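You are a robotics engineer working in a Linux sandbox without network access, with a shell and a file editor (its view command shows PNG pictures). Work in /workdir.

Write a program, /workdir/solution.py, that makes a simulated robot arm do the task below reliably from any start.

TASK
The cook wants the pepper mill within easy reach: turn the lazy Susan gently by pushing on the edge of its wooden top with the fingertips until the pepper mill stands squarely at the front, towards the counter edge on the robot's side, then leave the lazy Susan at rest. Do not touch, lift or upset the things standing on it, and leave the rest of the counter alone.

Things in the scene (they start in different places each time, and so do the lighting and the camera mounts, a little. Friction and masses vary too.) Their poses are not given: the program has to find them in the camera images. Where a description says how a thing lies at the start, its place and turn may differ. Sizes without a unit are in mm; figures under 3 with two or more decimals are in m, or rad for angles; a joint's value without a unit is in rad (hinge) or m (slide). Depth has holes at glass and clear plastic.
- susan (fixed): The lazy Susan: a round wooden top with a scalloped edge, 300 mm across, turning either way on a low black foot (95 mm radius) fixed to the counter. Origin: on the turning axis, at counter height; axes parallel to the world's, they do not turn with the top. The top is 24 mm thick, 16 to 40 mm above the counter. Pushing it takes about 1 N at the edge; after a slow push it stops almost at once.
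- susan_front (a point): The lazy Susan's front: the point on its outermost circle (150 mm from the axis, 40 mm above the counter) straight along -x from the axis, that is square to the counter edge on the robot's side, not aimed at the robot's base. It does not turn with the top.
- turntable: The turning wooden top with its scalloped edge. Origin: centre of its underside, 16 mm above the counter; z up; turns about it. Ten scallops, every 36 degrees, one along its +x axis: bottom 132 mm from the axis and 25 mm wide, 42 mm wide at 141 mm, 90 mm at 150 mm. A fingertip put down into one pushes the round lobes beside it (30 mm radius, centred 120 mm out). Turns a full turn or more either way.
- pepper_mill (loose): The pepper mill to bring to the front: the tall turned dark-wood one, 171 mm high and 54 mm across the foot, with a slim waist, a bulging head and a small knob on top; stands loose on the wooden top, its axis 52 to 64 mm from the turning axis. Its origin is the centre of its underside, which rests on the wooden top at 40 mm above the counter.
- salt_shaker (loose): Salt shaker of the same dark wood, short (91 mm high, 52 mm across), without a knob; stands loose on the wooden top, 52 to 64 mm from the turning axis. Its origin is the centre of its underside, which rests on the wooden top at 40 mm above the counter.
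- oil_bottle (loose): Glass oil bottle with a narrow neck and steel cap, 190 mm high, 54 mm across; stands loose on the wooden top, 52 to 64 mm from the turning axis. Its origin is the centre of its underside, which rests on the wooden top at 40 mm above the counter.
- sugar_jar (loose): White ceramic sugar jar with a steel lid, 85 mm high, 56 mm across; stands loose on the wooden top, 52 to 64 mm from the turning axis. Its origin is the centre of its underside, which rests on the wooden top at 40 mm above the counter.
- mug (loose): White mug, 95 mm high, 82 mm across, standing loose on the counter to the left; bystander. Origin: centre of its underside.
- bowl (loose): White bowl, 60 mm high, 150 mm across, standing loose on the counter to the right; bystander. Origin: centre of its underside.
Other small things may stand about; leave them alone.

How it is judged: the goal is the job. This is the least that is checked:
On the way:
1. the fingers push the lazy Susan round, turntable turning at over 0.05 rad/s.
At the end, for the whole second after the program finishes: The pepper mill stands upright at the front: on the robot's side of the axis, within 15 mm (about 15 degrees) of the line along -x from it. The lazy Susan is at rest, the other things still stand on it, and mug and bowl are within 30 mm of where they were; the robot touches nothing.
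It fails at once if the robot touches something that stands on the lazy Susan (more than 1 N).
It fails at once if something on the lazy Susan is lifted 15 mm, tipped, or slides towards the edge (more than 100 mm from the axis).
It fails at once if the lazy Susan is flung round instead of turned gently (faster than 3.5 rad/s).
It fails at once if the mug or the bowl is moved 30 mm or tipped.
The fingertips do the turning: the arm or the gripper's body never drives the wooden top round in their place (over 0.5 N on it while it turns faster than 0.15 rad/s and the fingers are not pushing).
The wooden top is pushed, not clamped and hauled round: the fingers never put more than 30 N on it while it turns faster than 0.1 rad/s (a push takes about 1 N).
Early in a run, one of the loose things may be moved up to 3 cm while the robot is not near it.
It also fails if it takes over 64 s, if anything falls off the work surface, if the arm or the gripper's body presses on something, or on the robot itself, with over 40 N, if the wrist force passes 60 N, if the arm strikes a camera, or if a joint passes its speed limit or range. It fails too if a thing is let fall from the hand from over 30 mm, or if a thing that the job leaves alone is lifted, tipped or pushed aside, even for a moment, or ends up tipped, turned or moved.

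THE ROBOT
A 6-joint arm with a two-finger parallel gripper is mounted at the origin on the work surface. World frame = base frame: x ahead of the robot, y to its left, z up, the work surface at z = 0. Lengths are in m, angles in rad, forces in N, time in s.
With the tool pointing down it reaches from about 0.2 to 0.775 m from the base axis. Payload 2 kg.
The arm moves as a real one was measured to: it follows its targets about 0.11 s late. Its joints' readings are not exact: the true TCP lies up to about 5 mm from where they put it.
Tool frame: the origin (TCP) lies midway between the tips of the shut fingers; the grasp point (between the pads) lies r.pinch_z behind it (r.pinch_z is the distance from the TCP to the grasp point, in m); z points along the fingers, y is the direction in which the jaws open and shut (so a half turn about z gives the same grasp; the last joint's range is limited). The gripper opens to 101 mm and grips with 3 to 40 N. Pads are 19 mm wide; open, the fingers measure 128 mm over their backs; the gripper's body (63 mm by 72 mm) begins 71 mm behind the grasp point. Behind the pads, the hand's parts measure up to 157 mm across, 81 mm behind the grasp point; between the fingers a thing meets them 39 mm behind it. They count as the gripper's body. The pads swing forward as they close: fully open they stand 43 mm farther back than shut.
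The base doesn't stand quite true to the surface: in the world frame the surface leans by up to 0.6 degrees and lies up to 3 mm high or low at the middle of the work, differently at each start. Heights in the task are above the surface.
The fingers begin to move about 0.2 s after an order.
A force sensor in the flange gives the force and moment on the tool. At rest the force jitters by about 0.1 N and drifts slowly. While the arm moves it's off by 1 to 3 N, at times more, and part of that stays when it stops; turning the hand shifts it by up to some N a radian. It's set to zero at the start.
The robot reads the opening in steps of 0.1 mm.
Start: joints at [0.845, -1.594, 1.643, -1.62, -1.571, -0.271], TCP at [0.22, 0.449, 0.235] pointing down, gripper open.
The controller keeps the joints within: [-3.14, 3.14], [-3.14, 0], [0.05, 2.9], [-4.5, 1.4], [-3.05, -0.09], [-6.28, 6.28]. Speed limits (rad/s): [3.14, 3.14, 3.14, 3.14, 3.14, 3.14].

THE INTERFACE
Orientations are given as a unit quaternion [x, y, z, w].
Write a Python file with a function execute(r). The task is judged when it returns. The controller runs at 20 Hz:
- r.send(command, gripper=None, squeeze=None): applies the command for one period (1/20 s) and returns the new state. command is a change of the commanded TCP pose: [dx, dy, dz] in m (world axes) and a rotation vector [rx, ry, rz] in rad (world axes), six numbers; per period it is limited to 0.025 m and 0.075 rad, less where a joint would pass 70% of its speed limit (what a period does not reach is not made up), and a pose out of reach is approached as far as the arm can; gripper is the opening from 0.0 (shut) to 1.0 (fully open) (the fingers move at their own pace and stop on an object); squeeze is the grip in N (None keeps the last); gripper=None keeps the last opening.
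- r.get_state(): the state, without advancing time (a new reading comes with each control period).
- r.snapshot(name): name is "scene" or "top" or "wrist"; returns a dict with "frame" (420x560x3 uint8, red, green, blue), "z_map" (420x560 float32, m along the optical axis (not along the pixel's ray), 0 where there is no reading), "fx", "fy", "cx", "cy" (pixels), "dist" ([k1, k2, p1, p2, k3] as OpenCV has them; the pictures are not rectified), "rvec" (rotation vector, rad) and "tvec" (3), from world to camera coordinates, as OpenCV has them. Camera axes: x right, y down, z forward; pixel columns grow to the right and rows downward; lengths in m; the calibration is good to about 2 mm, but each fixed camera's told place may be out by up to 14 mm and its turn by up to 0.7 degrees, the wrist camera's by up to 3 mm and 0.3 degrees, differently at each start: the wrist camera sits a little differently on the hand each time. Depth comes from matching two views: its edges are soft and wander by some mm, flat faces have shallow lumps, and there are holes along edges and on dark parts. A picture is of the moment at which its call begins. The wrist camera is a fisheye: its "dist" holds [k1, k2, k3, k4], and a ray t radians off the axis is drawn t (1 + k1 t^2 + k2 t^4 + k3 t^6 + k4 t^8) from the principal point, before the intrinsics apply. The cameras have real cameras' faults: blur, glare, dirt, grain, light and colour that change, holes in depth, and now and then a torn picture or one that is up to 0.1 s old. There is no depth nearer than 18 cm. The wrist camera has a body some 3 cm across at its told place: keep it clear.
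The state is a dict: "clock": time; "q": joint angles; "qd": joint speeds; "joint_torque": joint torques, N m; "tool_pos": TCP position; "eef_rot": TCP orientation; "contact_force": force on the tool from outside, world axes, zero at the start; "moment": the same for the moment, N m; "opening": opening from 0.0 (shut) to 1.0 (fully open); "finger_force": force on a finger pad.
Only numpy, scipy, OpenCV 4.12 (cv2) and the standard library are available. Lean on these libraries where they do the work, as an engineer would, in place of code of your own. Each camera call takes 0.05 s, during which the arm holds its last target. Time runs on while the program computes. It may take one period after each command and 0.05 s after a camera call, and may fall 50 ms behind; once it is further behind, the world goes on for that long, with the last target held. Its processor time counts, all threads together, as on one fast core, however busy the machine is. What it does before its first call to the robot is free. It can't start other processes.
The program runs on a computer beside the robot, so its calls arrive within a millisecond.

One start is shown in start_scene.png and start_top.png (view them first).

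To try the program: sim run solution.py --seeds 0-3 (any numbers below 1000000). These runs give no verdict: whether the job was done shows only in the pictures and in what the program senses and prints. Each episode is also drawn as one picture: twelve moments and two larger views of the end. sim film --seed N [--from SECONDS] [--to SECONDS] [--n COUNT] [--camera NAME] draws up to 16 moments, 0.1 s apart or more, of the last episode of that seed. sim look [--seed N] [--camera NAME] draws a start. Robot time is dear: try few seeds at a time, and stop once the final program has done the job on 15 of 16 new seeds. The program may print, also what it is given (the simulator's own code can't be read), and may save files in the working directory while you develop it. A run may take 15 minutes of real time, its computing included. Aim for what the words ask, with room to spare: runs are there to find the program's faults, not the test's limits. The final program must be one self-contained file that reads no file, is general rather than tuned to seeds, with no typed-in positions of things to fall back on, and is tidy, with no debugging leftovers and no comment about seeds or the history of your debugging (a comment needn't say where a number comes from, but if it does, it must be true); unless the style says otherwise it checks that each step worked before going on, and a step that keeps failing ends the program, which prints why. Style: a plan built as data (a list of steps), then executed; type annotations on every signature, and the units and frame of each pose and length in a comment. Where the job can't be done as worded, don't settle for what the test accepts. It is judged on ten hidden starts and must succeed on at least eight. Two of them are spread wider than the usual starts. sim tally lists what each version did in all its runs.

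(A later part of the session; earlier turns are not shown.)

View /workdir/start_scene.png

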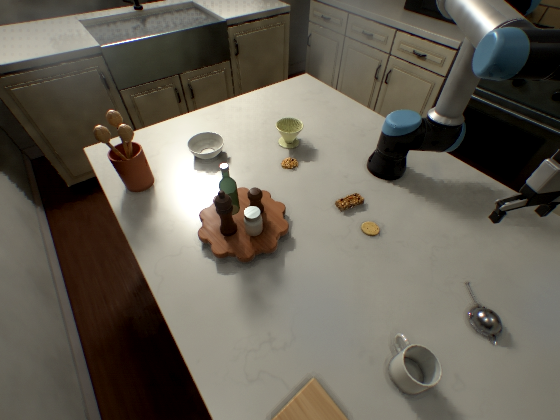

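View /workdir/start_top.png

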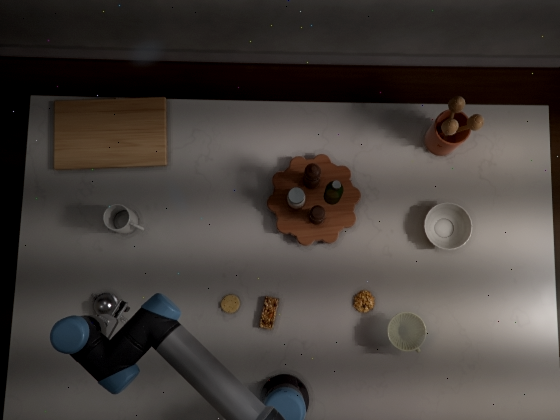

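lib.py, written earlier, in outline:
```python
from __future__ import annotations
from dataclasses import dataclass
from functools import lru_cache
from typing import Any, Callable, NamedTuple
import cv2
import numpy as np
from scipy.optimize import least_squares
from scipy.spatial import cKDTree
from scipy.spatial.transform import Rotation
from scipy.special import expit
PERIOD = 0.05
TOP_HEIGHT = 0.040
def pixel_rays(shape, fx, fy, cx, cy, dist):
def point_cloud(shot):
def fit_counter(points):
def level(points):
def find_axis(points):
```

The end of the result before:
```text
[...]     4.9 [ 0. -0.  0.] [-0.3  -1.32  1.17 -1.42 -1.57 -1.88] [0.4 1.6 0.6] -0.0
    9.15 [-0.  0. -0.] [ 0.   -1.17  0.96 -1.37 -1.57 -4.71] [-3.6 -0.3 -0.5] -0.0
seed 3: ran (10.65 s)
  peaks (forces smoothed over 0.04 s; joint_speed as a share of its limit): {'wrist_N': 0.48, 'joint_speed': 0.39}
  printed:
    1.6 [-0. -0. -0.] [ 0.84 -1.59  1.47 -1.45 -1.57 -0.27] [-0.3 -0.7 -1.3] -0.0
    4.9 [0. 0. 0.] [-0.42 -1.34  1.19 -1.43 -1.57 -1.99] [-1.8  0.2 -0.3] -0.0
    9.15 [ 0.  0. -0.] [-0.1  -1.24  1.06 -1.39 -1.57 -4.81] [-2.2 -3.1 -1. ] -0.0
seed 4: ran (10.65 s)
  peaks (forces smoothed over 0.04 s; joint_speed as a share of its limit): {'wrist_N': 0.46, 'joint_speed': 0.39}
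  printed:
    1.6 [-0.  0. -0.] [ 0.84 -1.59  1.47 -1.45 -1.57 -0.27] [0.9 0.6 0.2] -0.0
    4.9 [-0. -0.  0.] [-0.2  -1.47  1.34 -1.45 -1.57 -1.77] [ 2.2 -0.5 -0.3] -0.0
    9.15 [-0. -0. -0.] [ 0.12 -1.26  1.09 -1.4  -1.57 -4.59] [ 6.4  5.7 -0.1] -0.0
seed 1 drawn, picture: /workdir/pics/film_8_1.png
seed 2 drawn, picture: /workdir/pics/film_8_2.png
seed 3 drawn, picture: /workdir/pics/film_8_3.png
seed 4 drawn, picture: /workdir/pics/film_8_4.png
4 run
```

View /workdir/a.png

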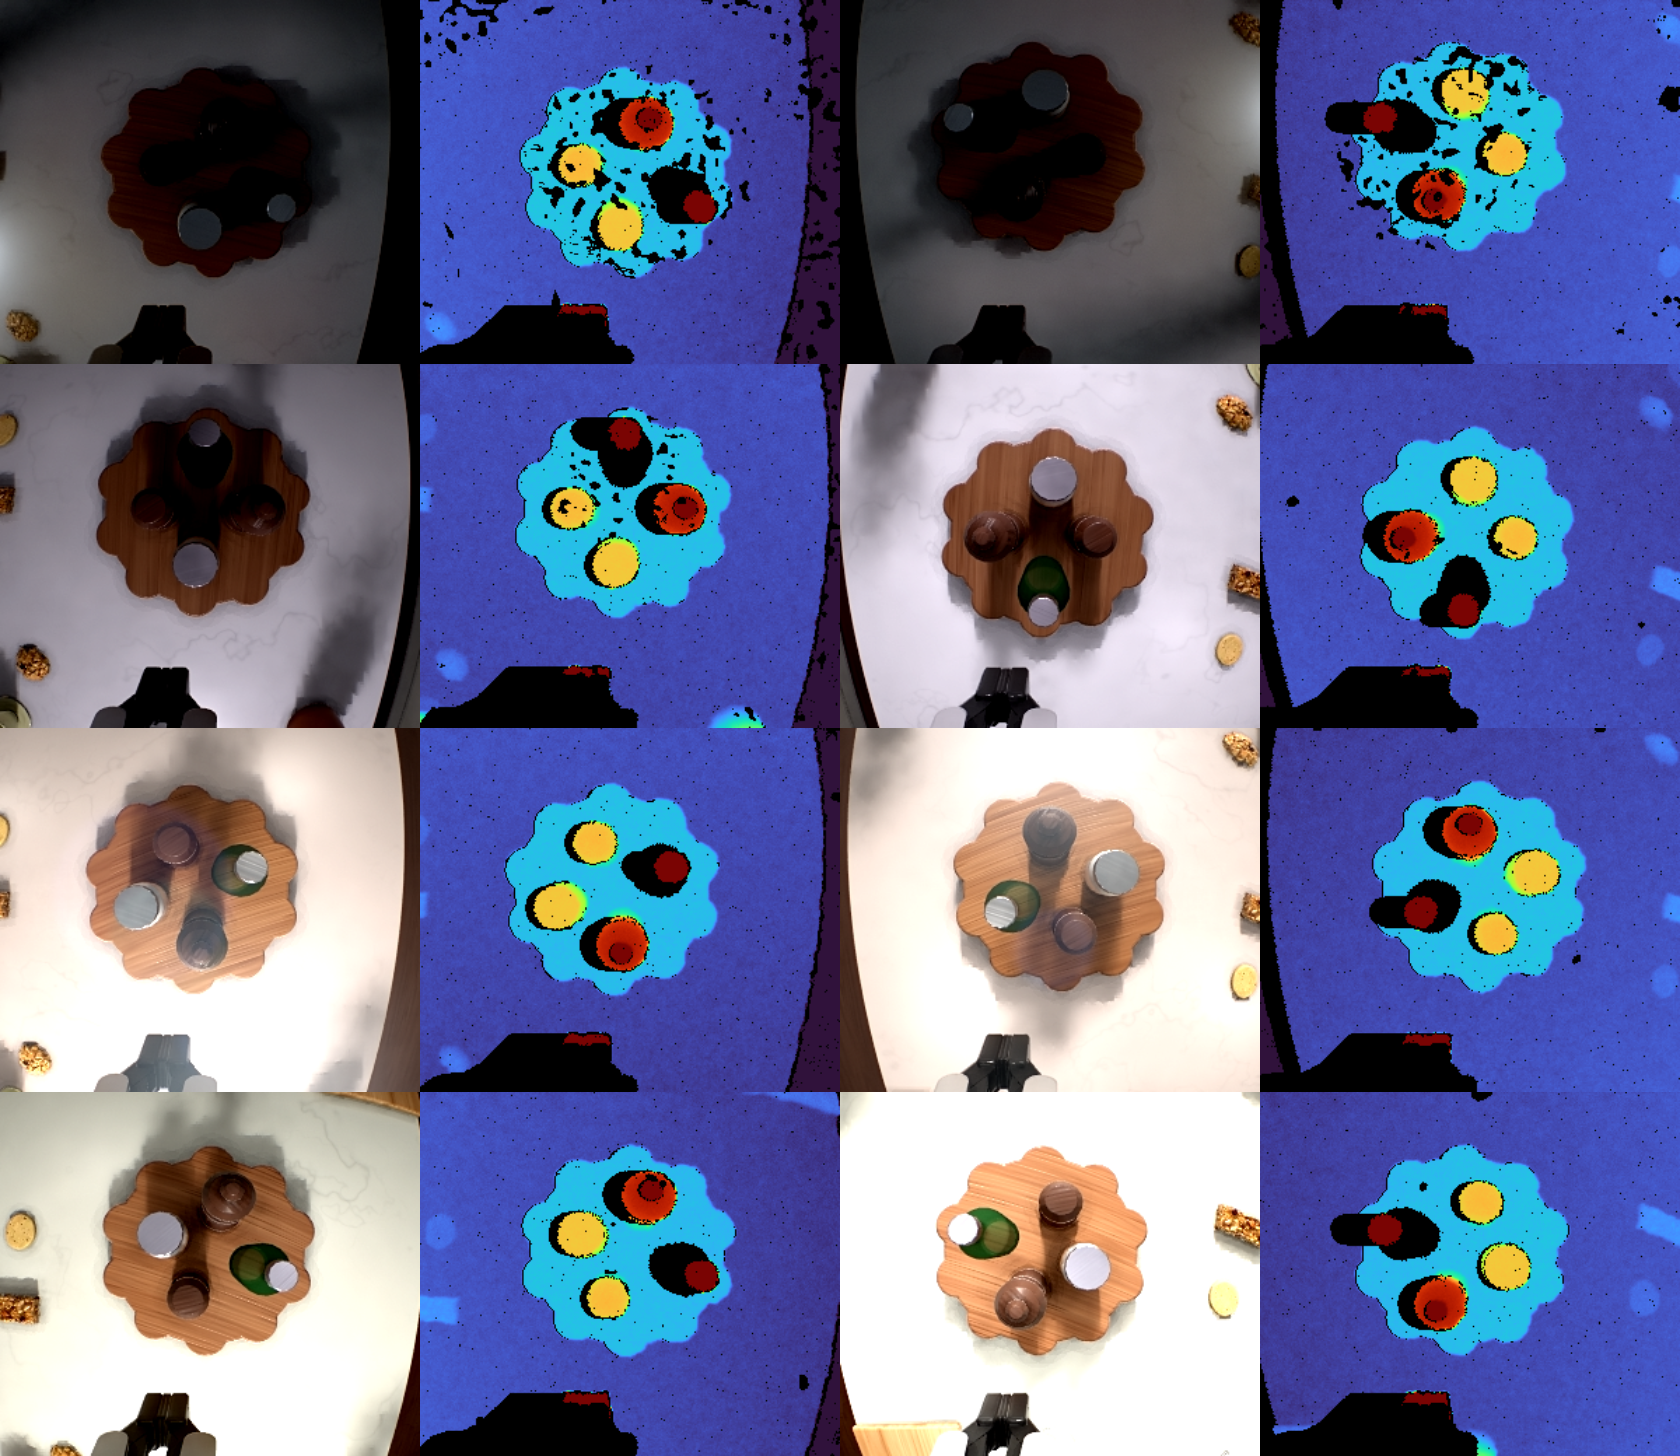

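```bash
cd /workdir; cat > t.py <<'E'
from lib import *
import pickle,glob,time
P=2*np.pi/10
def rim_r(a):
    a=(a%P)-P/2   # from nearest lobe
    s=0.12*np.sin(a)
    return np.maximum(0.132,0.12*np.cos(a)+np.sqrt(np.maximum(0.03**2-s*s,0)))
def sdf(xy,ph):
    r=np.hypot(*xy.T);a=(np.arctan2(xy[:,1],xy[:,0])-ph)%P-P/2
    return np.minimum(r-.132,np.hypot(r*np.cos(a)-.12,r*np.sin(a))-.03)
def meas(s):
    q,p=level(point_cloud(s));c,sc=find_axis(q)
    raw=point_cloud(s);raw=raw[np.hypot(*(raw[:,:2]-c).T)<.27];q,p=level(raw)
    eye=-Rotation.from_rotvec(s['rvec']).inv().apply(s['tvec']);eye[2]-=p@[*eye[:2],1]
    low=q[q[:,2]<.052]
    xy=eye[:2]+(low[:,:2]-eye[:2])*((eye[2]-.04)/(eye[2]-low[:,2]))[:,None]
    r=np.hypot(*(xy-c).T);m=(r>.118)&(r<.165);xy=xy[m];lab=np.clip(low[m,2]/.04,0,1)
    a=np.arctan2(*(xy-c).T[::-1]);ph=np.angle(-np.sum((lab-lab.mean())*np.exp(10j*a)))/10
    f=least_squares(lambda x:expit((x[3]-sdf(xy-x[:2],x[2]))/.0015)-lab,[*c,ph,0],x_scale=[.001,.001,.01,.001])
    c=f.x[:2];r=np.hypot(*(q[:,:2]-c).T)
    top=np.median(q[(r>.1)&(r<.125),2])
    h=q[(r<.125)&(q[:,2]>.04+.112)&(q[:,2]<.04+.158)]
    n=cKDTree(h[:,:2]).query_ball_point(h[:,:2],.026,return_length=True);m=h[n.argmax(),:2]
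    for i in range(4): m=h[np.hypot(*(h[:,:2]-m).T)<.032,:2].mean(0)
    k=q[(np.hypot(*(q[:,:2]-m).T)<.02)&(q[:,2]>.04+.16),:2]
    print('   c',(c*1e3).round(1),'ph %.1f'%np.degrees(f.x[2]%P),'dil %.1f rms %.3f top %.1f'%(f.x[3]*1e3,np.sqrt(np.mean(f.fun**2)),top*1e3),'pl',p[:2].round(4),'z %.1f'%(p@[*c,1]*1e3),'mill',((m-c)*1e3).round(1),n.max(),len(h),'knob',((k.mean(0)-c)*1e3).round(1) if len(k) else '')
    return q,k.mean(0) if len(k) else m
ims=[]
for f in sorted(glob.glob('data/w_*')):
    d=pickle.load(open(f,'rb'));print(f)
    for n in ['top','w1','w2']:
        print(n)
        for s in d[n][:2]: q,m=meas(s)
        im=np.zeros((800,160),'u1');r=np.hypot(*(q[:,:2]-m).T);k=(r<.0399)&(q[:,2]>.041)&(q[:,2]<.239)
        im[::40]=50;im[:,::40]=50
        im[(800-(q[k,2]-.04)*4000).astype(int),(r[k]*4000).astype(int)]=255;ims.append(cv2.dilate(im,np.ones((2,2))))
cv2.imwrite('a.png',np.hstack(ims[:9]))
E
python3 t.py
```

View /workdir/a.png

```text
data/w_17058.pkl
top
   c [643.2  29.5] ph 3.3 dil 0.5 rms 0.171 top 39.4 pl [-0.0098  0.0089] z -3.3 mill [13.4 54.6] 150 153 knob [19.5 53.2]
   c [643.5  29.4] ph 3.1 dil 0.6 rms 0.172 top 39.3 pl [-0.0108  0.0167] z -1.8 mill [13.  51.7] 134 136 knob [14.9 54.1]
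w1
   c [650.2   5.5] ph 3.8 dil -1.1 rms 0.063 top 39.9 pl [-0.017   0.0001] z -2.6 mill [14.4 52.4] 662 766 knob [16.1 54.8]
   c [650.2   5.6] ph 3.9 dil -1.1 rms 0.061 top 39.9 pl [-0.0166 -0.0002] z -2.6 mill [15.1 52.5] 638 730 knob [16.2 54.6]
w2
   c [658.7   9.4] ph 3.8 dil -1.1 rms 0.064 top 39.8 pl [-0.0144  0.0015] z -2.7 mill [12.3 53. ] 578 650 knob [15.3 54.1]
   c [658.7   9.4] ph 3.8 dil -0.9 rms 0.060 top 39.8 pl [-0.0143  0.0019] z -2.7 mill [13.1 51.4] 613 679 knob [14.8 54.3]
data/w_21690.pkl
top
   c [609.8 -22.8] ph 30.8 dil 0.9 rms 0.177 top 38.3 pl [ 0.011  -0.0057] z 3.4 mill [49.4  3.1] 132 135 knob [51.9  3.1]
   c [610.7 -20.6] ph 31.3 dil 0.7 rms 0.179 top 39.1 pl [ 0.0113 -0.0055] z 3.3 mill [50.3  2.2] 148 152 knob [53.7  5.7]
w1
   c [607.2  -8. ] ph 31.9 dil -0.8 rms 0.061 top 39.9 pl [0.0007 0.0043] z -2.6 mill [51.9 -2.5] 631 733 knob [54.  -2.9]
   c [607.2  -8. ] ph 32.0 dil -0.8 rms 0.060 top 39.8 pl [0.0014 0.004 ] z -2.6 mill [50.8 -2.8] 653 749 knob [53.  -2.8]
w2
   c [611.3  -6.8] ph 31.9 dil -0.9 rms 0.064 top 39.9 pl [0.005  0.0057] z -2.8 mill [49.  -3.7] 682 782 knob [52. -3.]
   c [611.3  -6.8] ph 31.9 dil -1.0 rms 0.061 top 39.9 pl [0.0051 0.006 ] z -2.8 mill [49.1 -5.3] 625 719 knob [52.3 -2.6]
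data/w_27808.pkl
top
   c [621.6  43. ] ph 35.5 dil -1.1 rms 0.181 top 40.4 pl [0.0085 0.0126] z 19.0 mill [ 10.2 -56.1] 146 154 knob [ 14.4 -57.3]
   c [620.1  42.2] ph 0.1 dil -2.0 rms 0.185 top 38.7 pl [0.006  0.0095] z 18.3 mill [ 12.  -52.9] 162 179 knob [ 13.7 -54.9]
w1
   c [607.7  37.3] ph 1.1 dil -0.5 rms 0.062 top 39.9 pl [-0.0026  0.0094] z -3.4 mill [ 16.4 -47.8] 738 806 knob [ 16.  -51.9]
   c [607.8  37.3] ph 1.2 dil -0.5 rms 0.064 top 39.9 pl [-0.0027  0.0091] z -3.4 mill [ 16.4 -47.9] 721 798 knob [ 15.8 -51.5]
w2
   c [608.1  42.4] ph 1.1 dil -0.7 rms 0.066 top 39.8 pl [-0.0085  0.0076] z -3.3 mill [ 16.6 -48. ] 718 795 knob [ 16.3 -51.7]
   c [608.   42.4] ph 1.2 dil -0.7 rms 0.061 top 39.9 pl [-0.0082  0.0075] z -3.4 mill [ 16.5 -48. ] 717 808 knob [ 16.7 -51.5]
data/w_6392.pkl
top
   c [570.2 115.8] ph 32.9 dil 0.2 rms 0.184 top 38.8 pl [-0.0082  0.0047] z -11.2 mill [15.1 53.4] 129 132 knob [21.  53.7]
   c [570.9 116. ] ph 32.9 dil 0.5 rms 0.185 top 39.1 pl [-0.0106  0.0006] z -11.6 mill [15.4 54.6] 167 171 knob [21.9 56.8]
w1
   c [576.  116.4] ph 34.1 dil -0.4 rms 0.062 top 39.9 pl [-0.0141 -0.0021] z -3.7 mill [15.5 47.9] 666 771 knob [16.8 51.3]
   c [576.  116.5] ph 34.2 dil -0.4 rms 0.061 top 40.1 pl [-0.0142 -0.0024] z -3.7 mill [15.6 48.7] 699 804 knob [17.1 51.6]
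w2
   c [580.6 117.6] ph 34.0 dil -0.6 rms 0.063 top 39.9 pl [-0.0116 -0.0002] z -3.7 mill [14.1 48.5] 733 810 knob [16.4 51.3]
   c [580.7 117.5] ph 34.0 dil -0.6 rms 0.062 top 39.8 pl [-0.0119 -0.0006] z -3.6 mill [14.2 48.5] 726 807 knob [16.4 51.5]
```

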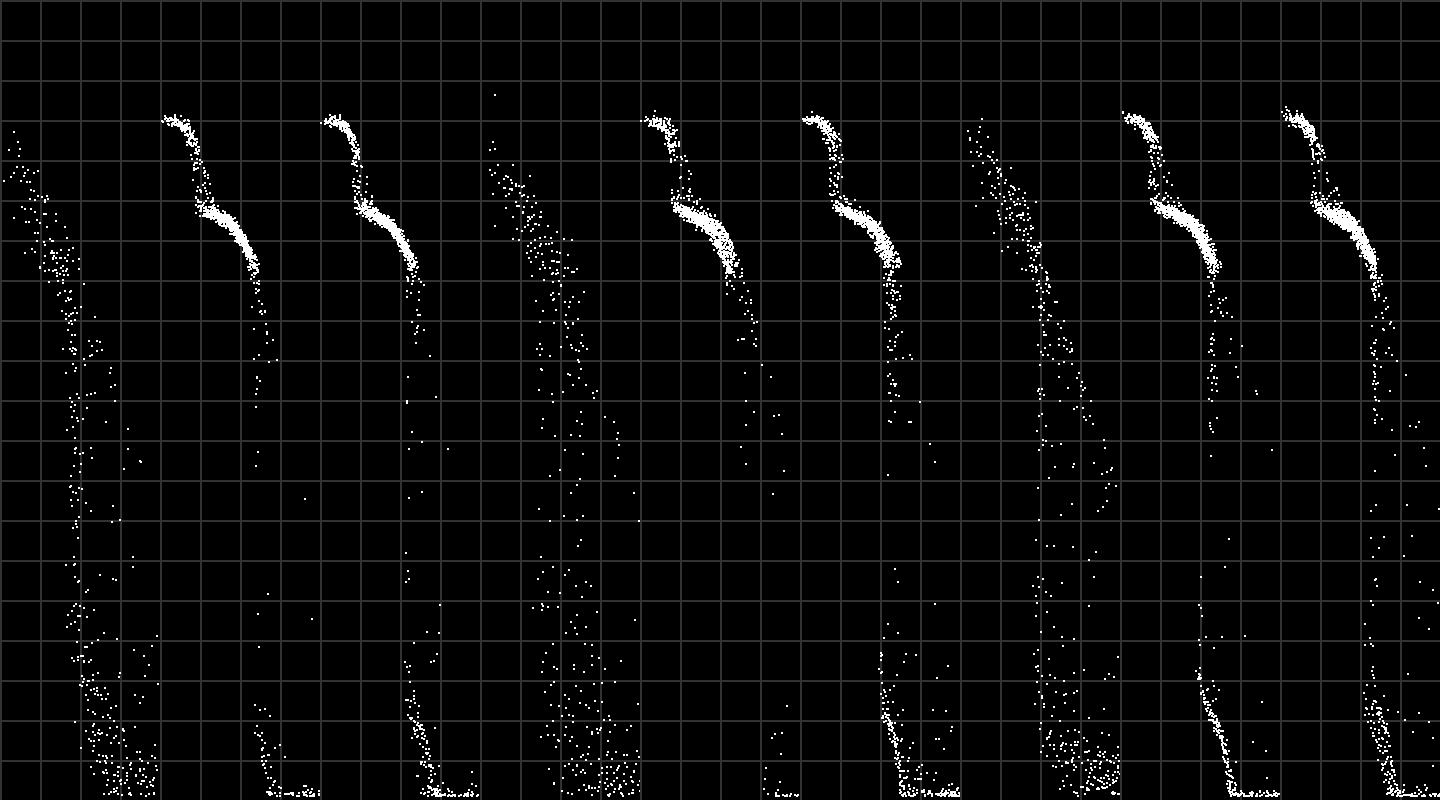

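```bash
cd /workdir; cat > solution.py <<'E'
"""Turn the lazy Susan with the fingertips until the pepper mill stands at the front.

A fixed camera finds the Susan and the wrist camera measures it from above. The shut
fingertips then enter a scallop and follow an arc about the axis, the hand leaning away
from the things on the top. Every stroke is checked by another look.

Units are m, rad, N and s. Positions are in the world (base) frame unless noted. A "height"
is above the counter. A "bearing" is an angle about the Susan's axis, from world +x towards +y.
"""
from functools import lru_cache
from typing import Any, Callable, NamedTuple

import cv2
import numpy as np
from scipy.optimize import least_squares
from scipy.spatial import cKDTree
from scipy.spatial.transform import Rotation
from scipy.special import expit

# The Susan and the things on it.
TOP_HEIGHT = 0.040  # m, height of the wooden top's upper face
TOP_RADIUS = 0.150  # m from the axis
SCALLOP_RADIUS = 0.132  # m from the axis to a scallop's bottom
LOBE_CENTRE = 0.120  # m from the axis
LOBE_RADIUS = 0.030  # m
SCALLOPS = 10
PITCH = 2 * np.pi / SCALLOPS  # rad between scallops
FRONT = np.pi  # rad, bearing of the front
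HEAD_BAND = (0.168, 0.193)  # m, heights of the dome of the mill's head
HEAD_RADIUS = 0.025  # m, of that dome
CAP_HEIGHT = 0.220  # m, a height that only the bottle's cap passes

# The hand.
CAMERA_OFFSET = np.array([0.092, 0.023, -0.173])  # m, tool frame
WRIST_OFFSET = np.array([0.0, 0.0, -0.333])  # m, tool frame
HAND_SPHERES = np.array([  # x, y, z (m, tool frame) and radius (m), round the shut hand
    [0.0, 0.0, -0.015, 0.020],
    [0.0, 0.0, -0.055, 0.040],
    [0.0, 0.0, -0.105, 0.065],
    [0.0, 0.0, -0.175, 0.060],
    [0.0, 0.0, -0.260, 0.065],
    [*CAMERA_OFFSET, 0.035],
])

# The motion.
PERIOD = 0.05  # s
LOOK_Z = 0.30  # m, world z of the TCP while looking
LOOK_YAWS = (np.pi / 2, 3 * np.pi / 2)  # rad; opposite, so the camera's mount error cancels
LOOK_REACH = 0.72  # m from the base axis to the TCP while looking
HOVER_HEIGHT = 0.275  # m, TCP height that clears the tallest thing
WRIST_REACH = 0.75  # m from the base axis to the wrist during a stroke
PUSH_HEIGHT = 0.024  # m, TCP height while pushing
PUSH_RADIUS = 0.1465  # m from the axis to the TCP: the tips stay 5 mm off the scallop's bottom
ENTRY_RADIUS = 0.165  # m from the axis to the TCP on the way down and up
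LEAN = np.radians(15)  # rad, of the hand away from the axis
SLACK = np.radians(2)  # rad from the middle of a scallop until the tips meet a lobe
SECTOR = np.radians(110)  # rad either side of the front in which the tips work
CLEARANCE = 0.008  # m between the hand's spheres and anything on the counter
TRAVEL_SPEED = 0.28  # m/s, peak
TRAVEL_TURN_RATE = 1.35  # rad/s, peak
ENTRY_SPEED = 0.04  # m/s, peak
PUSH_TURN_RATE = 0.55  # rad/s, peak
TRAVEL_FORCE = 25.0  # N, change of force that stops a free move
PUSH_FORCE = 10.0  # N, change of force that stops a move at the rim
FORCE_DRIFT = 5.0  # N/rad, allowed for the sensor's shift as the hand turns

FRONT_TOLERANCE = 0.003  # m from the line along -x through the axis
MAX_STROKES = 4
DEADLINE = 61.0  # s, by which the last stroke and its check must be over
CHECK_TIME = 5.5  # s, allowed for the look after a stroke and the last check


class StepFailed(Exception):
    """A step did not do its job."""


class Blocked(StepFailed):
    """A move met more force than it should."""


class Pose(NamedTuple):
    """A TCP pose with the fingers pointing roughly down."""

    position: np.ndarray  # m, world
    yaw: float  # rad about world z, not wrapped: heading of the tool's x axis (the camera's side)
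    lean: float = 0.0  # rad from the vertical, the wrist leaning towards that heading

    def rotation(self) -> Rotation:
        """Tool to world."""
        return Rotation.from_euler("ZYX", [self.yaw, self.lean, np.pi])


class Move(NamedTuple):
    """One smooth move from rest to rest."""

    name: str
    path: Callable[[float], Pose]  # the pose at each fraction of the way
    duration: float  # s
    force_limit: float  # N


class Sighting(NamedTuple):
    """The Susan as measured from above."""

    axis: np.ndarray  # m, world xy
    counter: np.ndarray  # (a, b, c) of the counter's plane z = a x + b y + c, world, m
    scallop: float  # rad, bearing of one scallop
    mill: np.ndarray  # m, xy from the axis to the mill, world axes
    clutter: np.ndarray  # m, (x, y, height) of points on things round the Susan


class Stroke(NamedTuple):
    """An arc of the fingertips about the axis."""

    start: float  # rad, bearing
    end: float  # rad, bearing


def wrap(angle: float, period: float = 2 * np.pi) -> float:
    """The equivalent angle (rad) nearest to zero."""
    return (angle + period / 2) % period - period / 2


# ---------------------------------------------------------------- seeing

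@lru_cache(maxsize=None)
def pixel_rays(shape: tuple, fx: float, fy: float, cx: float, cy: float, dist: tuple) -> np.ndarray:
    """Each pixel's ray (x, y, 1) in the camera frame."""
    matrix = np.array([[fx, 0, cx], [0, fy, cy], [0, 0, 1]])
    pixels = np.dstack(np.meshgrid(np.arange(shape[1]), np.arange(shape[0]))).astype(float)
    undistort = cv2.fisheye.undistortPoints if len(dist) == 4 else cv2.undistortPoints
    flat = undistort(pixels.reshape(-1, 1, 2), matrix, np.array(dist)).reshape(-1, 2)
    return np.column_stack([flat, np.ones(len(flat))])


def point_cloud(shot: dict) -> tuple[np.ndarray, np.ndarray]:
    """A snapshot's depth points and the camera's place (m, world), less the fisheye's fringe."""
    depth = shot["z_map"]
    rays = pixel_rays(depth.shape, shot["fx"], shot["fy"], shot["cx"], shot["cy"], tuple(shot["dist"]))
    valid = (depth.ravel() > 0) & (np.hypot(rays[:, 0], rays[:, 1]) < 2.5)
    to_world = Rotation.from_rotvec(shot["rvec"]).inv()
    points = rays[valid] * depth.reshape(-1, 1)[valid]
    return to_world.apply(points - shot["tvec"]), to_world.apply(-shot["tvec"])


def distance_from(points: np.ndarray, centre: np.ndarray) -> np.ndarray:
    """Horizontal distance (m) of each point from the centre."""
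    return np.hypot(points[:, 0] - centre[0], points[:, 1] - centre[1])


def fit_counter(points: np.ndarray) -> np.ndarray:
    """(a, b, c) of the counter's plane z = a x + b y + c (m, world)."""
    sample = points[np.abs(points[:, 2]) < 0.035][::10]
    if len(sample) < 200:
        raise StepFailed("too little of the counter is seen")
    design = np.column_stack([sample[:, :2], np.ones(len(sample))])
    plane = np.array([0.0, 0.0, np.median(sample[:, 2])])
    for band in (0.020, 0.012, 0.008, 0.005):  # m from the plane
        near = np.abs(design @ plane - sample[:, 2]) < band
        plane = np.linalg.lstsq(design[near], sample[near, 2], rcond=None)[0]
    return plane


def level(points: np.ndarray, counter: np.ndarray) -> np.ndarray:
    """World points as (x, y, height) in m, xy taken along the counter's normal to the top's level."""
    height = points[:, 2] - points[:, :2] @ counter[:2] - counter[2]
    return np.column_stack([points[:, :2] + np.outer(height - TOP_HEIGHT, counter[:2]), height])


def find_disc(points: np.ndarray) -> np.ndarray:
    """Rough axis (m, world xy): where levelled points form a disc of the top's size and height."""
    cell = 0.005  # m
    edges = [np.arange(0.0, 1.1, cell), np.arange(-0.8, 0.8, cell)]  # m, world x and y
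    wood = points[np.abs(points[:, 2] - TOP_HEIGHT) < 0.012]
    filled = (np.histogram2d(wood[:, 0], wood[:, 1], edges)[0] > 0).astype(float)
    radius = np.hypot(*np.mgrid[-40:41, -40:41]) * cell  # m from the template's middle
    inside = (radius > SCALLOP_RADIUS - 0.04) & (radius < SCALLOP_RADIUS)
    outside = (radius > TOP_RADIUS + cell) & (radius < TOP_RADIUS + 0.04)
    score = cv2.filter2D(filled, -1, inside / inside.sum() - outside / outside.sum())
    if score.max() < 0.4:
        raise StepFailed("no disc of the Susan's size is seen")
    row, column = np.unravel_index(score.argmax(), score.shape)
    return np.array([edges[0][row], edges[1][column]]) + cell / 2


def rim_distance(offsets: np.ndarray, scallop: float) -> np.ndarray:
    """Distance (m, negative inside) to the scalloped outline for xy offsets (m) from the axis."""
    radius = np.hypot(offsets[:, 0], offsets[:, 1])
    from_lobe = (np.arctan2(offsets[:, 1], offsets[:, 0]) - scallop) % PITCH - PITCH / 2
    lobe = np.abs(radius * np.exp(1j * from_lobe) - LOBE_CENTRE) - LOBE_RADIUS
    return np.minimum(radius - SCALLOP_RADIUS, lobe)


def fit_rim(points: np.ndarray, eye: np.ndarray, guess: np.ndarray) -> tuple[np.ndarray, float]:
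    """Axis (m, world xy) and a scallop's bearing (rad) from levelled points seen from `eye`.

    Each ray is cut with the plane of the top, where it either met wood or went on to the counter.
    """
    low = points[points[:, 2] < TOP_HEIGHT + 0.012]
    cuts = eye[:2] + (low[:, :2] - eye[:2]) * (eye[2] - TOP_HEIGHT) / (eye[2] - low[:, 2:])
    radius = distance_from(cuts, guess)
    near = (radius > SCALLOP_RADIUS - 0.015) & (radius < TOP_RADIUS + 0.015)
    if near.sum() < 1500:
        raise StepFailed("too little of the rim is seen")
    cuts, wood = cuts[near], np.clip(low[near, 2] / TOP_HEIGHT, 0, 1)
    bearings = np.arctan2(cuts[:, 1] - guess[1], cuts[:, 0] - guess[0])
    scallop = np.angle(np.sum((wood.mean() - wood) * np.exp(1j * SCALLOPS * bearings))) / SCALLOPS
    blur = 0.0015  # m, softness of an edge in depth; x[3] lets the whole outline swell or shrink
    fit = least_squares(lambda x: expit((x[3] - rim_distance(cuts - x[:2], x[2])) / blur) - wood,
                        [*guess, scallop, 0.0], x_scale=[0.001, 0.001, 0.01, 0.001], max_nfev=20)
    if np.sqrt(np.mean(fit.fun ** 2)) > 0.14 or abs(fit.x[3]) > 0.005:
        raise StepFailed("the rim does not match the scalloped outline")
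    return fit.x[:2], fit.x[2]


def find_mill(points: np.ndarray, axis: np.ndarray) -> np.ndarray:
    """The mill's xy offset (m, world axes) from the axis, from levelled points on its head."""
    points = points[distance_from(points, axis) < SCALLOP_RADIUS]
    head = points[(points[:, 2] > HEAD_BAND[0]) & (points[:, 2] < HEAD_BAND[1])]
    cap = points[points[:, 2] > CAP_HEIGHT]
    if len(cap) > 30:
        head = head[distance_from(head, np.median(cap, axis=0)) > 0.028]
    counts = cKDTree(head[:, :2]).query_ball_point(head[:, :2], HEAD_RADIUS, return_length=True)
    if counts.max(initial=0) < 80:
        raise StepFailed("no upright pepper mill is seen")
    head = head[distance_from(head, head[counts.argmax()]) < 1.5 * HEAD_RADIUS]
    fit = least_squares(lambda centre: np.linalg.norm(head - centre, axis=1) - HEAD_RADIUS,
                        head.mean(axis=0) - [0, 0, HEAD_RADIUS], loss="soft_l1", f_scale=0.001)
    if np.median(np.abs(fit.fun)) > 0.003:
        raise StepFailed("the tall thing seen lacks the pepper mill's round head")
    return fit.x[:2] - axis


def measure(shot: dict) -> Sighting:
    """Measure the Susan in a wrist picture taken from above it."""
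    cloud, eye = point_cloud(shot)
    guess = find_disc(level(cloud, fit_counter(cloud)))
    counter = fit_counter(cloud[distance_from(cloud, guess) < 2 * TOP_RADIUS])
    points = level(cloud, counter)
    axis, scallop = fit_rim(points, level(eye[None], counter)[0], guess)
    raised = points[(points[:, 2] > 0.012) & (points[:, 2] < 0.35)]
    off_susan = distance_from(raised, axis) > TOP_RADIUS + 0.025
    off_robot = distance_from(raised, np.zeros(2)) > 0.22
    return Sighting(axis, counter, scallop, find_mill(points, axis), raised[off_susan & off_robot])


def agree(first: Sighting, second: Sighting) -> bool:
    """Whether two sightings from one place show the same state."""
    return bool(np.linalg.norm(first.axis - second.axis) < 0.0015
                and abs(wrap(first.scallop - second.scallop, PITCH)) < np.radians(1)
                and np.linalg.norm(first.mill - second.mill) < 0.002)


def drop_strays(points: np.ndarray) -> np.ndarray:
    """The points (m) that have neighbours, so are not depth noise."""
    return points[cKDTree(points).query(points, k=6)[0][:, -1] < 0.008]


# ---------------------------------------------------------------- planning

def eased_time(distance: float, peak_speed: float) -> float:
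    """Time (s) that a cosine-eased move takes over a distance (m or rad) at that peak speed."""
    return max(np.pi / 2 * abs(distance) / peak_speed, 0.5)


def straight(name: str, start: Pose, end: Pose, speed: float = TRAVEL_SPEED,
             force_limit: float = TRAVEL_FORCE) -> Move:
    """A straight move with the given peak speed (m/s) and force limit (N)."""
    turn = np.hypot(end.yaw - start.yaw, end.lean - start.lean)
    duration = max(eased_time(np.linalg.norm(end.position - start.position), speed),
                   eased_time(turn, TRAVEL_TURN_RATE))
    return Move(name, lambda s: Pose(*(a + s * (b - a) for a, b in zip(start, end))), duration, force_limit)


def look_pose(axis: np.ndarray, yaw: float) -> Pose:
    """The pose that puts the wrist camera above the axis (m, world xy), as far as reach allows."""
    place = axis - Pose(np.zeros(3), yaw).rotation().apply(CAMERA_OFFSET)[:2]
    place *= min(1.0, LOOK_REACH / np.linalg.norm(place))
    return Pose(np.append(place, LOOK_Z), yaw)


def rim_pose(susan: Sighting, bearing: float, radius: float, height: float = PUSH_HEIGHT) -> Pose:
    """The leaning hand, camera outwards, its TCP at a bearing (rad), radius (m) and height (m)."""
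    place = susan.axis + radius * np.array([np.cos(bearing), np.sin(bearing)])
    return Pose(np.append(place, susan.counter @ [*place, 1.0] + height), bearing, LEAN)


def has_room(susan: Sighting, clutter: cKDTree, bearing: float) -> bool:
    """Whether the hand is within reach and clear of the clutter at this bearing (rad)."""
    pose = rim_pose(susan, bearing, ENTRY_RADIUS)
    wrist = pose.position + pose.rotation().apply(WRIST_OFFSET)
    centres = level(pose.position + pose.rotation().apply(HAND_SPHERES[:, :3]), susan.counter)
    gaps = clutter.query(centres)[0] - HAND_SPHERES[:, 3]
    return bool(np.linalg.norm(wrist[:2]) < WRIST_REACH and gaps.min() > CLEARANCE)


def turn_needed(susan: Sighting) -> float:
    """The shortest turn (rad, about +z) that brings the mill to the front."""
    return wrap(FRONT - np.arctan2(susan.mill[1], susan.mill[0]))


def at_front(susan: Sighting) -> bool:
    """Whether the mill stands squarely at the front."""
    return bool(susan.mill[0] < 0 and abs(susan.mill[1]) < FRONT_TOLERANCE)


def choose_stroke(susan: Sighting) -> Stroke:
    """The free stroke that leaves least to turn, and of those the one nearest to the front."""
    clutter = cKDTree(drop_strays(susan.clutter))
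    shortest = turn_needed(susan)
    scallops = (susan.scallop + PITCH * np.arange(SCALLOPS)) % (2 * np.pi)
    options = []
    for turn in (shortest, shortest - np.copysign(2 * np.pi, shortest)):
        sweep = turn + np.copysign(SLACK, turn)
        for start in scallops:
            for end in np.linspace(start, start + sweep, 2 + int(abs(sweep) / np.radians(4))):
                if abs(end - FRONT) > SECTOR or not has_room(susan, clutter, end):
                    break
                left = abs(wrap(start + sweep - end))
                if left < abs(shortest):
                    off_front = max(abs(start - FRONT), abs(end - FRONT))
                    options.append((left + 0.02 * off_front, Stroke(start, end)))
    if not options:
        raise StepFailed("no scallop is within reach and clear of other things")
    return min(options)[1]


def push_moves(susan: Sighting, stroke: Stroke, here: Pose) -> list[Move]:
    """Go down beside the rim, enter the scallop and carry it round."""
    above = rim_pose(susan, stroke.start, ENTRY_RADIUS, HOVER_HEIGHT)
    beside = rim_pose(susan, stroke.start, ENTRY_RADIUS, TOP_HEIGHT + 0.005)
    inside = rim_pose(susan, stroke.start, PUSH_RADIUS)
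    sweep = stroke.end - stroke.start
    return [
        straight("go above the scallop", here, above),
        straight("go down beside the rim", above, beside),
        straight("enter the scallop", beside, inside, ENTRY_SPEED, PUSH_FORCE),
        Move("push the top round", lambda s: rim_pose(susan, stroke.start + s * sweep, PUSH_RADIUS),
             eased_time(sweep, PUSH_TURN_RATE) + 0.5, PUSH_FORCE),
    ]


def release_moves(susan: Sighting, stroke: Stroke, here: Pose) -> list[Move]:
    """Back off the pushed lobe, out of the scallop and up."""
    bearing = here.yaw - np.clip(here.yaw - stroke.start, -SLACK, SLACK)
    beside = rim_pose(susan, bearing, ENTRY_RADIUS, TOP_HEIGHT)
    return [
        straight("leave the scallop", here, beside, ENTRY_SPEED),
        straight("rise", beside, rim_pose(susan, bearing, ENTRY_RADIUS, HOVER_HEIGHT)),
    ]


# ---------------------------------------------------------------- doing

class Job:
    """The robot, what is known of the scene, and the steps of the job."""

    rough_axis: np.ndarray  # m, world xy, from a fixed camera
    susan: Sighting

    def __init__(self, robot: Any) -> None:
        self.robot = robot
        self.pose = self.read_pose(near_yaw=0.0)

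    def read_pose(self, near_yaw: float) -> Pose:
        """The measured pose, its yaw unwrapped to lie near `near_yaw` (rad)."""
        state = self.robot.get_state()
        yaw, lean, _ = Rotation.from_quat(state["eef_rot"]).as_euler("ZYX")
        return Pose(np.array(state["tool_pos"]), near_yaw + wrap(yaw - near_yaw), lean)

    def hold(self, seconds: float) -> None:
        """Keep the present target."""
        for _ in range(round(seconds / PERIOD)):
            self.robot.send(np.zeros(6))

    def run(self, move: Move) -> None:
        """Make a move, watching the force, and check that the hand arrived."""
        resting_force = np.array(self.robot.get_state()["contact_force"])
        target, blocked = self.pose, False
        for phase in np.linspace(0, np.pi, int(move.duration / PERIOD) + 2)[1:]:
            last, target = target, move.path((1 - np.cos(phase)) / 2)
            turn = (target.rotation() * last.rotation().inv()).as_rotvec()
            state = self.robot.send(np.concatenate([target.position - last.position, turn]))
            force = np.linalg.norm(state["contact_force"] - resting_force)
            blocked = force > move.force_limit + FORCE_DRIFT * abs(target.yaw - self.pose.yaw)
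            if blocked:
                break
        self.hold(0.25)
        self.pose = self.read_pose(target.yaw)
        if blocked:
            raise Blocked(f"'{move.name}' met {force:.0f} N")
        miss = np.linalg.norm(self.pose.position - target.position)  # m
        if miss > 0.010 or abs(self.pose.yaw - target.yaw) > 0.05:
            raise StepFailed(f"'{move.name}' missed its pose (by {1000 * miss:.0f} mm)")

    def sight(self) -> Sighting:
        """Take wrist pictures until two of them agree."""
        seen: list[Sighting] = []
        reason = "no two wrist pictures agree"
        for _ in range(12):
            try:
                new = measure(self.robot.snapshot("wrist"))
            except StepFailed as error:
                reason = str(error)
                continue
            for old in seen:
                if agree(old, new):
                    return new._replace(mill=(old.mill + new.mill) / 2)
            seen.append(new)
        raise StepFailed(reason)

    def look(self, axis: np.ndarray, yaw: float) -> Sighting:
        """Measure the Susan from above its axis (m, world xy), the hand at `yaw` (rad)."""
        self.run(straight("go to look", self.pose, look_pose(axis, yaw)))
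        self.hold(0.1)
        return self.sight()

    def find_susan(self) -> None:
        """Find the Susan roughly with a fixed camera."""
        for camera in ("top", "scene") * 3:
            cloud, _ = point_cloud(self.robot.snapshot(camera))
            try:
                self.rough_axis = find_disc(level(cloud, fit_counter(cloud)))
                return
            except StepFailed as error:
                print(f"{camera} camera: {error}")
        raise StepFailed("neither fixed camera shows the lazy Susan")

    def ready_hand(self) -> None:
        """Shut the fingers while rising above everything on the counter."""
        self.robot.send(np.zeros(6), gripper=0.0, squeeze=10.0)
        raised = self.pose._replace(position=np.append(self.pose.position[:2], LOOK_Z))
        self.run(straight("rise", self.pose, raised))
        for _ in range(30):
            if self.robot.get_state()["opening"] < 0.02:
                return
            self.hold(0.1)
        raise StepFailed("the fingers do not shut")

    def survey(self) -> None:
        """Measure the Susan from two opposite sides and average its place."""
        first, second = (self.look(self.rough_axis, yaw) for yaw in LOOK_YAWS)
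        if np.linalg.norm(first.axis - second.axis) > 0.025:
            raise StepFailed("the two views disagree about the Susan's axis")
        self.susan = second._replace(axis=(first.axis + second.axis) / 2,
                                     counter=(first.counter + second.counter) / 2,
                                     clutter=np.vstack([first.clutter, second.clutter]))

    def stroke(self) -> None:
        """Make one stroke, then measure where it left the top and the mill."""
        stroke = choose_stroke(self.susan)
        moves = push_moves(self.susan, stroke, self.pose)
        whole = moves + release_moves(self.susan, stroke, moves[-1].path(1.0))
        needed = sum(move.duration + 0.3 for move in whole) + CHECK_TIME  # s
        if self.robot.get_state()["clock"] + needed > DEADLINE:
            raise StepFailed(f"no time for another stroke; {self.progress()}")
        try:
            for move in moves:
                self.run(move)
        except Blocked as error:
            print(f"Backing off: {error}")
        for move in release_moves(self.susan, stroke, self.pose):
            self.run(move)
        seen = self.look(self.susan.axis, min(LOOK_YAWS, key=lambda yaw: abs(yaw - self.pose.yaw)))
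        self.susan = self.susan._replace(scallop=seen.scallop, mill=seen.mill)

    def turn_to_front(self) -> None:
        """Stroke and look until the mill is at the front."""
        strokes = 0
        while not at_front(self.susan):
            if strokes == MAX_STROKES:
                raise StepFailed(f"after {strokes} strokes {self.progress()}")
            strokes += 1
            print(f"Stroke {strokes}: {self.progress()}")
            self.stroke()

    def confirm_rest(self) -> None:
        """Check that the top has not turned since the last look."""
        self.hold(0.5)
        if abs(wrap(self.sight().scallop - self.susan.scallop, PITCH)) > np.radians(1):
            raise StepFailed("the top is still turning")

    def progress(self) -> str:
        """Where the mill was last seen, in words."""
        return (f"the mill is {np.degrees(turn_needed(self.susan)):+.1f} degrees from the front, "
                f"{1000 * abs(self.susan.mill[1]):.1f} mm off the line")


class Step(NamedTuple):
    """A step of the plan; its action raises StepFailed unless it worked."""

    name: str
    action: Callable[[Job], None]


PLAN = [
    Step("find the lazy Susan", Job.find_susan),
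    Step("ready the hand", Job.ready_hand),
    Step("survey from above", Job.survey),
    Step("turn the mill to the front", Job.turn_to_front),
    Step("confirm that the top is at rest", Job.confirm_rest),
]


def execute(r: Any) -> None:
    """Carry out the plan; stop and say why if a step fails."""
    job = Job(r)
    for step in PLAN:
        try:
            step.action(job)
        except StepFailed as error:
            print(f"Stopped at '{step.name}': {error}")
            return
    print(f"Done: {job.progress()}")
E
cat > tail.py <<'E'

import pickle
_run=Job.run;_meas=measure;_ex=execute;_cs=choose_stroke;_sight=Job.sight
class Rec:
    def __init__(s,r): s.r=r;s.log=[];s.shots=[]
    def send(s,*a,**k): st=s.r.send(*a,**k);s.log.append(st);return st
    def get_state(s): return s.r.get_state()
    def snapshot(s,n): x=s.r.snapshot(n);s.shots.append((n,x));return x
def run(self,m):
    n=len(self.robot.log);f0=self.robot.get_state()['contact_force']
    try:_run(self,m)
    finally:
        L=self.robot.log[n:];F=max(np.linalg.norm(l['contact_force']-f0) for l in L);miss=1e3*np.linalg.norm(self.pose.position-m.path(1).position)
        if VERBOSE or miss>1 or m.name[:4] in('push','ente'): print('  %.1f %s F%.1f miss %.1f'%(L[-1]['clock'],m.name,F,miss),L[-1]['q'].round(2))
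Job.run=run
def measure(s):
    try: return _meas(s)
    except StepFailed as e: print('  bad frame',e);raise
def choose_stroke(s):
    k=_cs(s);print('  axis',s.axis.round(3),'mill',s.mill.round(4),'stroke',np.degrees(k).round(1));return k
def execute(r):
    R=Rec(r)
    try:_ex(R)
    finally:
        name='data/r_%d.pkl'%int(abs(R.shots[0][1]['tvec'][0])*1e6);print(name,len(R.shots))
        pickle.dump((R.log,R.shots),open(name,'wb'))
E
python3 - <<'E'
from solution import *
import pickle,glob,time
for f in sorted(glob.glob('data/w_*')):
    d=pickle.load(open(f,'rb'))
    for s in d['w1']+d['w2']:
        t=time.process_time();m=measure(s);print(m.axis.round(4),round(np.degrees(m.scallop),1),(m.mill*1e3).round(1),len(m.clutter),round(time.process_time()-t,2),distance_from(drop_strays(m.clutter),m.axis).min().round(3))
    t=time.process_time();print(np.degrees(choose_stroke(m)),np.degrees(turn_needed(m)),time.process_time()-t)
print(choose_stroke(m._replace(clutter=np.zeros((0,3)))))
try: find_mill(np.zeros((0,3)),np.zeros(2))
except StepFailed as e: print(e)
E
```

```text
[0.6502 0.0055] 3.8 [14. 55.] 18148 0.29 0.347
[0.6502 0.0056] 3.9 [13.9 55. ] 18891 0.25 0.346
[0.6503 0.0057] 4.0 [13.7 54.8] 18132 0.25 0.346
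[0.6587 0.0094] 3.8 [12.9 55.3] 13186 0.25 0.348
[0.6587 0.0094] 3.8 [12.9 55.3] 13376 0.27 0.349
[0.6586 0.0093] 3.8 [12.8 55.2] 13402 0.26 0.349
[111.83804003 216.92548267] 103.08744263452454 0.12461572999999992
[ 0.6072 -0.008 ] -4.1 [54.9 -1.2] 16890 0.24 0.307
[ 0.6072 -0.008 ] -4.0 [54.9 -1.3] 16920 0.25 0.307
[ 0.6071 -0.008 ] -4.2 [55.  -1.3] 16813 0.27 0.307
[ 0.6113 -0.0068] -4.1 [54.5 -1.7] 10978 0.27 0.307
[ 0.6113 -0.0068] -4.1 [54.4 -1.6] 10784 0.27 0.306
[ 0.6113 -0.0068] -4.1 [54.2 -1.7] 10759 0.26 0.306
[283.9230564  103.76681687] -178.15623952717834 0.14093960000000028
[0.6077 0.0373] 1.1 [ 15.7 -51.5] 7827 0.28 0.298
[0.6078 0.0373] 1.2 [ 15.6 -51.5] 8038 0.28 0.297
[0.6077 0.0373] 1.2 [ 15.7 -51.6] 7993 0.28 0.3
[0.6081 0.0424] 1.1 [ 15.1 -51.5] 7594 0.25 0.298
[0.608  0.0424] 1.2 [ 15.3 -51.7] 7599 0.25 0.299
[0.6081 0.0423] 1.2 [ 15.2 -51.3] 7303 0.24 0.299
[217.16512355 108.66097865] -106.50414489346309 0.1289332700000001
[0.576  0.1164] -1.9 [15.7 52.5] 9236 0.24 0.273
[0.5761 0.1164] -1.8 [15.2 52.7] 9255 0.25 0.273
[0.576  0.1166] -1.9 [15.3 52.4] 9299 0.26 0.274
[0.5806 0.1176] -2.0 [14.9 52.8] 8696 0.25 0.274
[0.5807 0.1175] -2.0 [14.4 52.7] 8691 0.28 0.274
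[0.5806 0.1174] -2.0 [14.4 52.8] 8689 0.27 0.273
[141.98855744 249.28684565] 105.29828820869926 0.11870454999999858
Stroke(start=np.float64(2.4781678275412444), end=np.float64(4.350876238536856))
no upright pepper mill is seen
```

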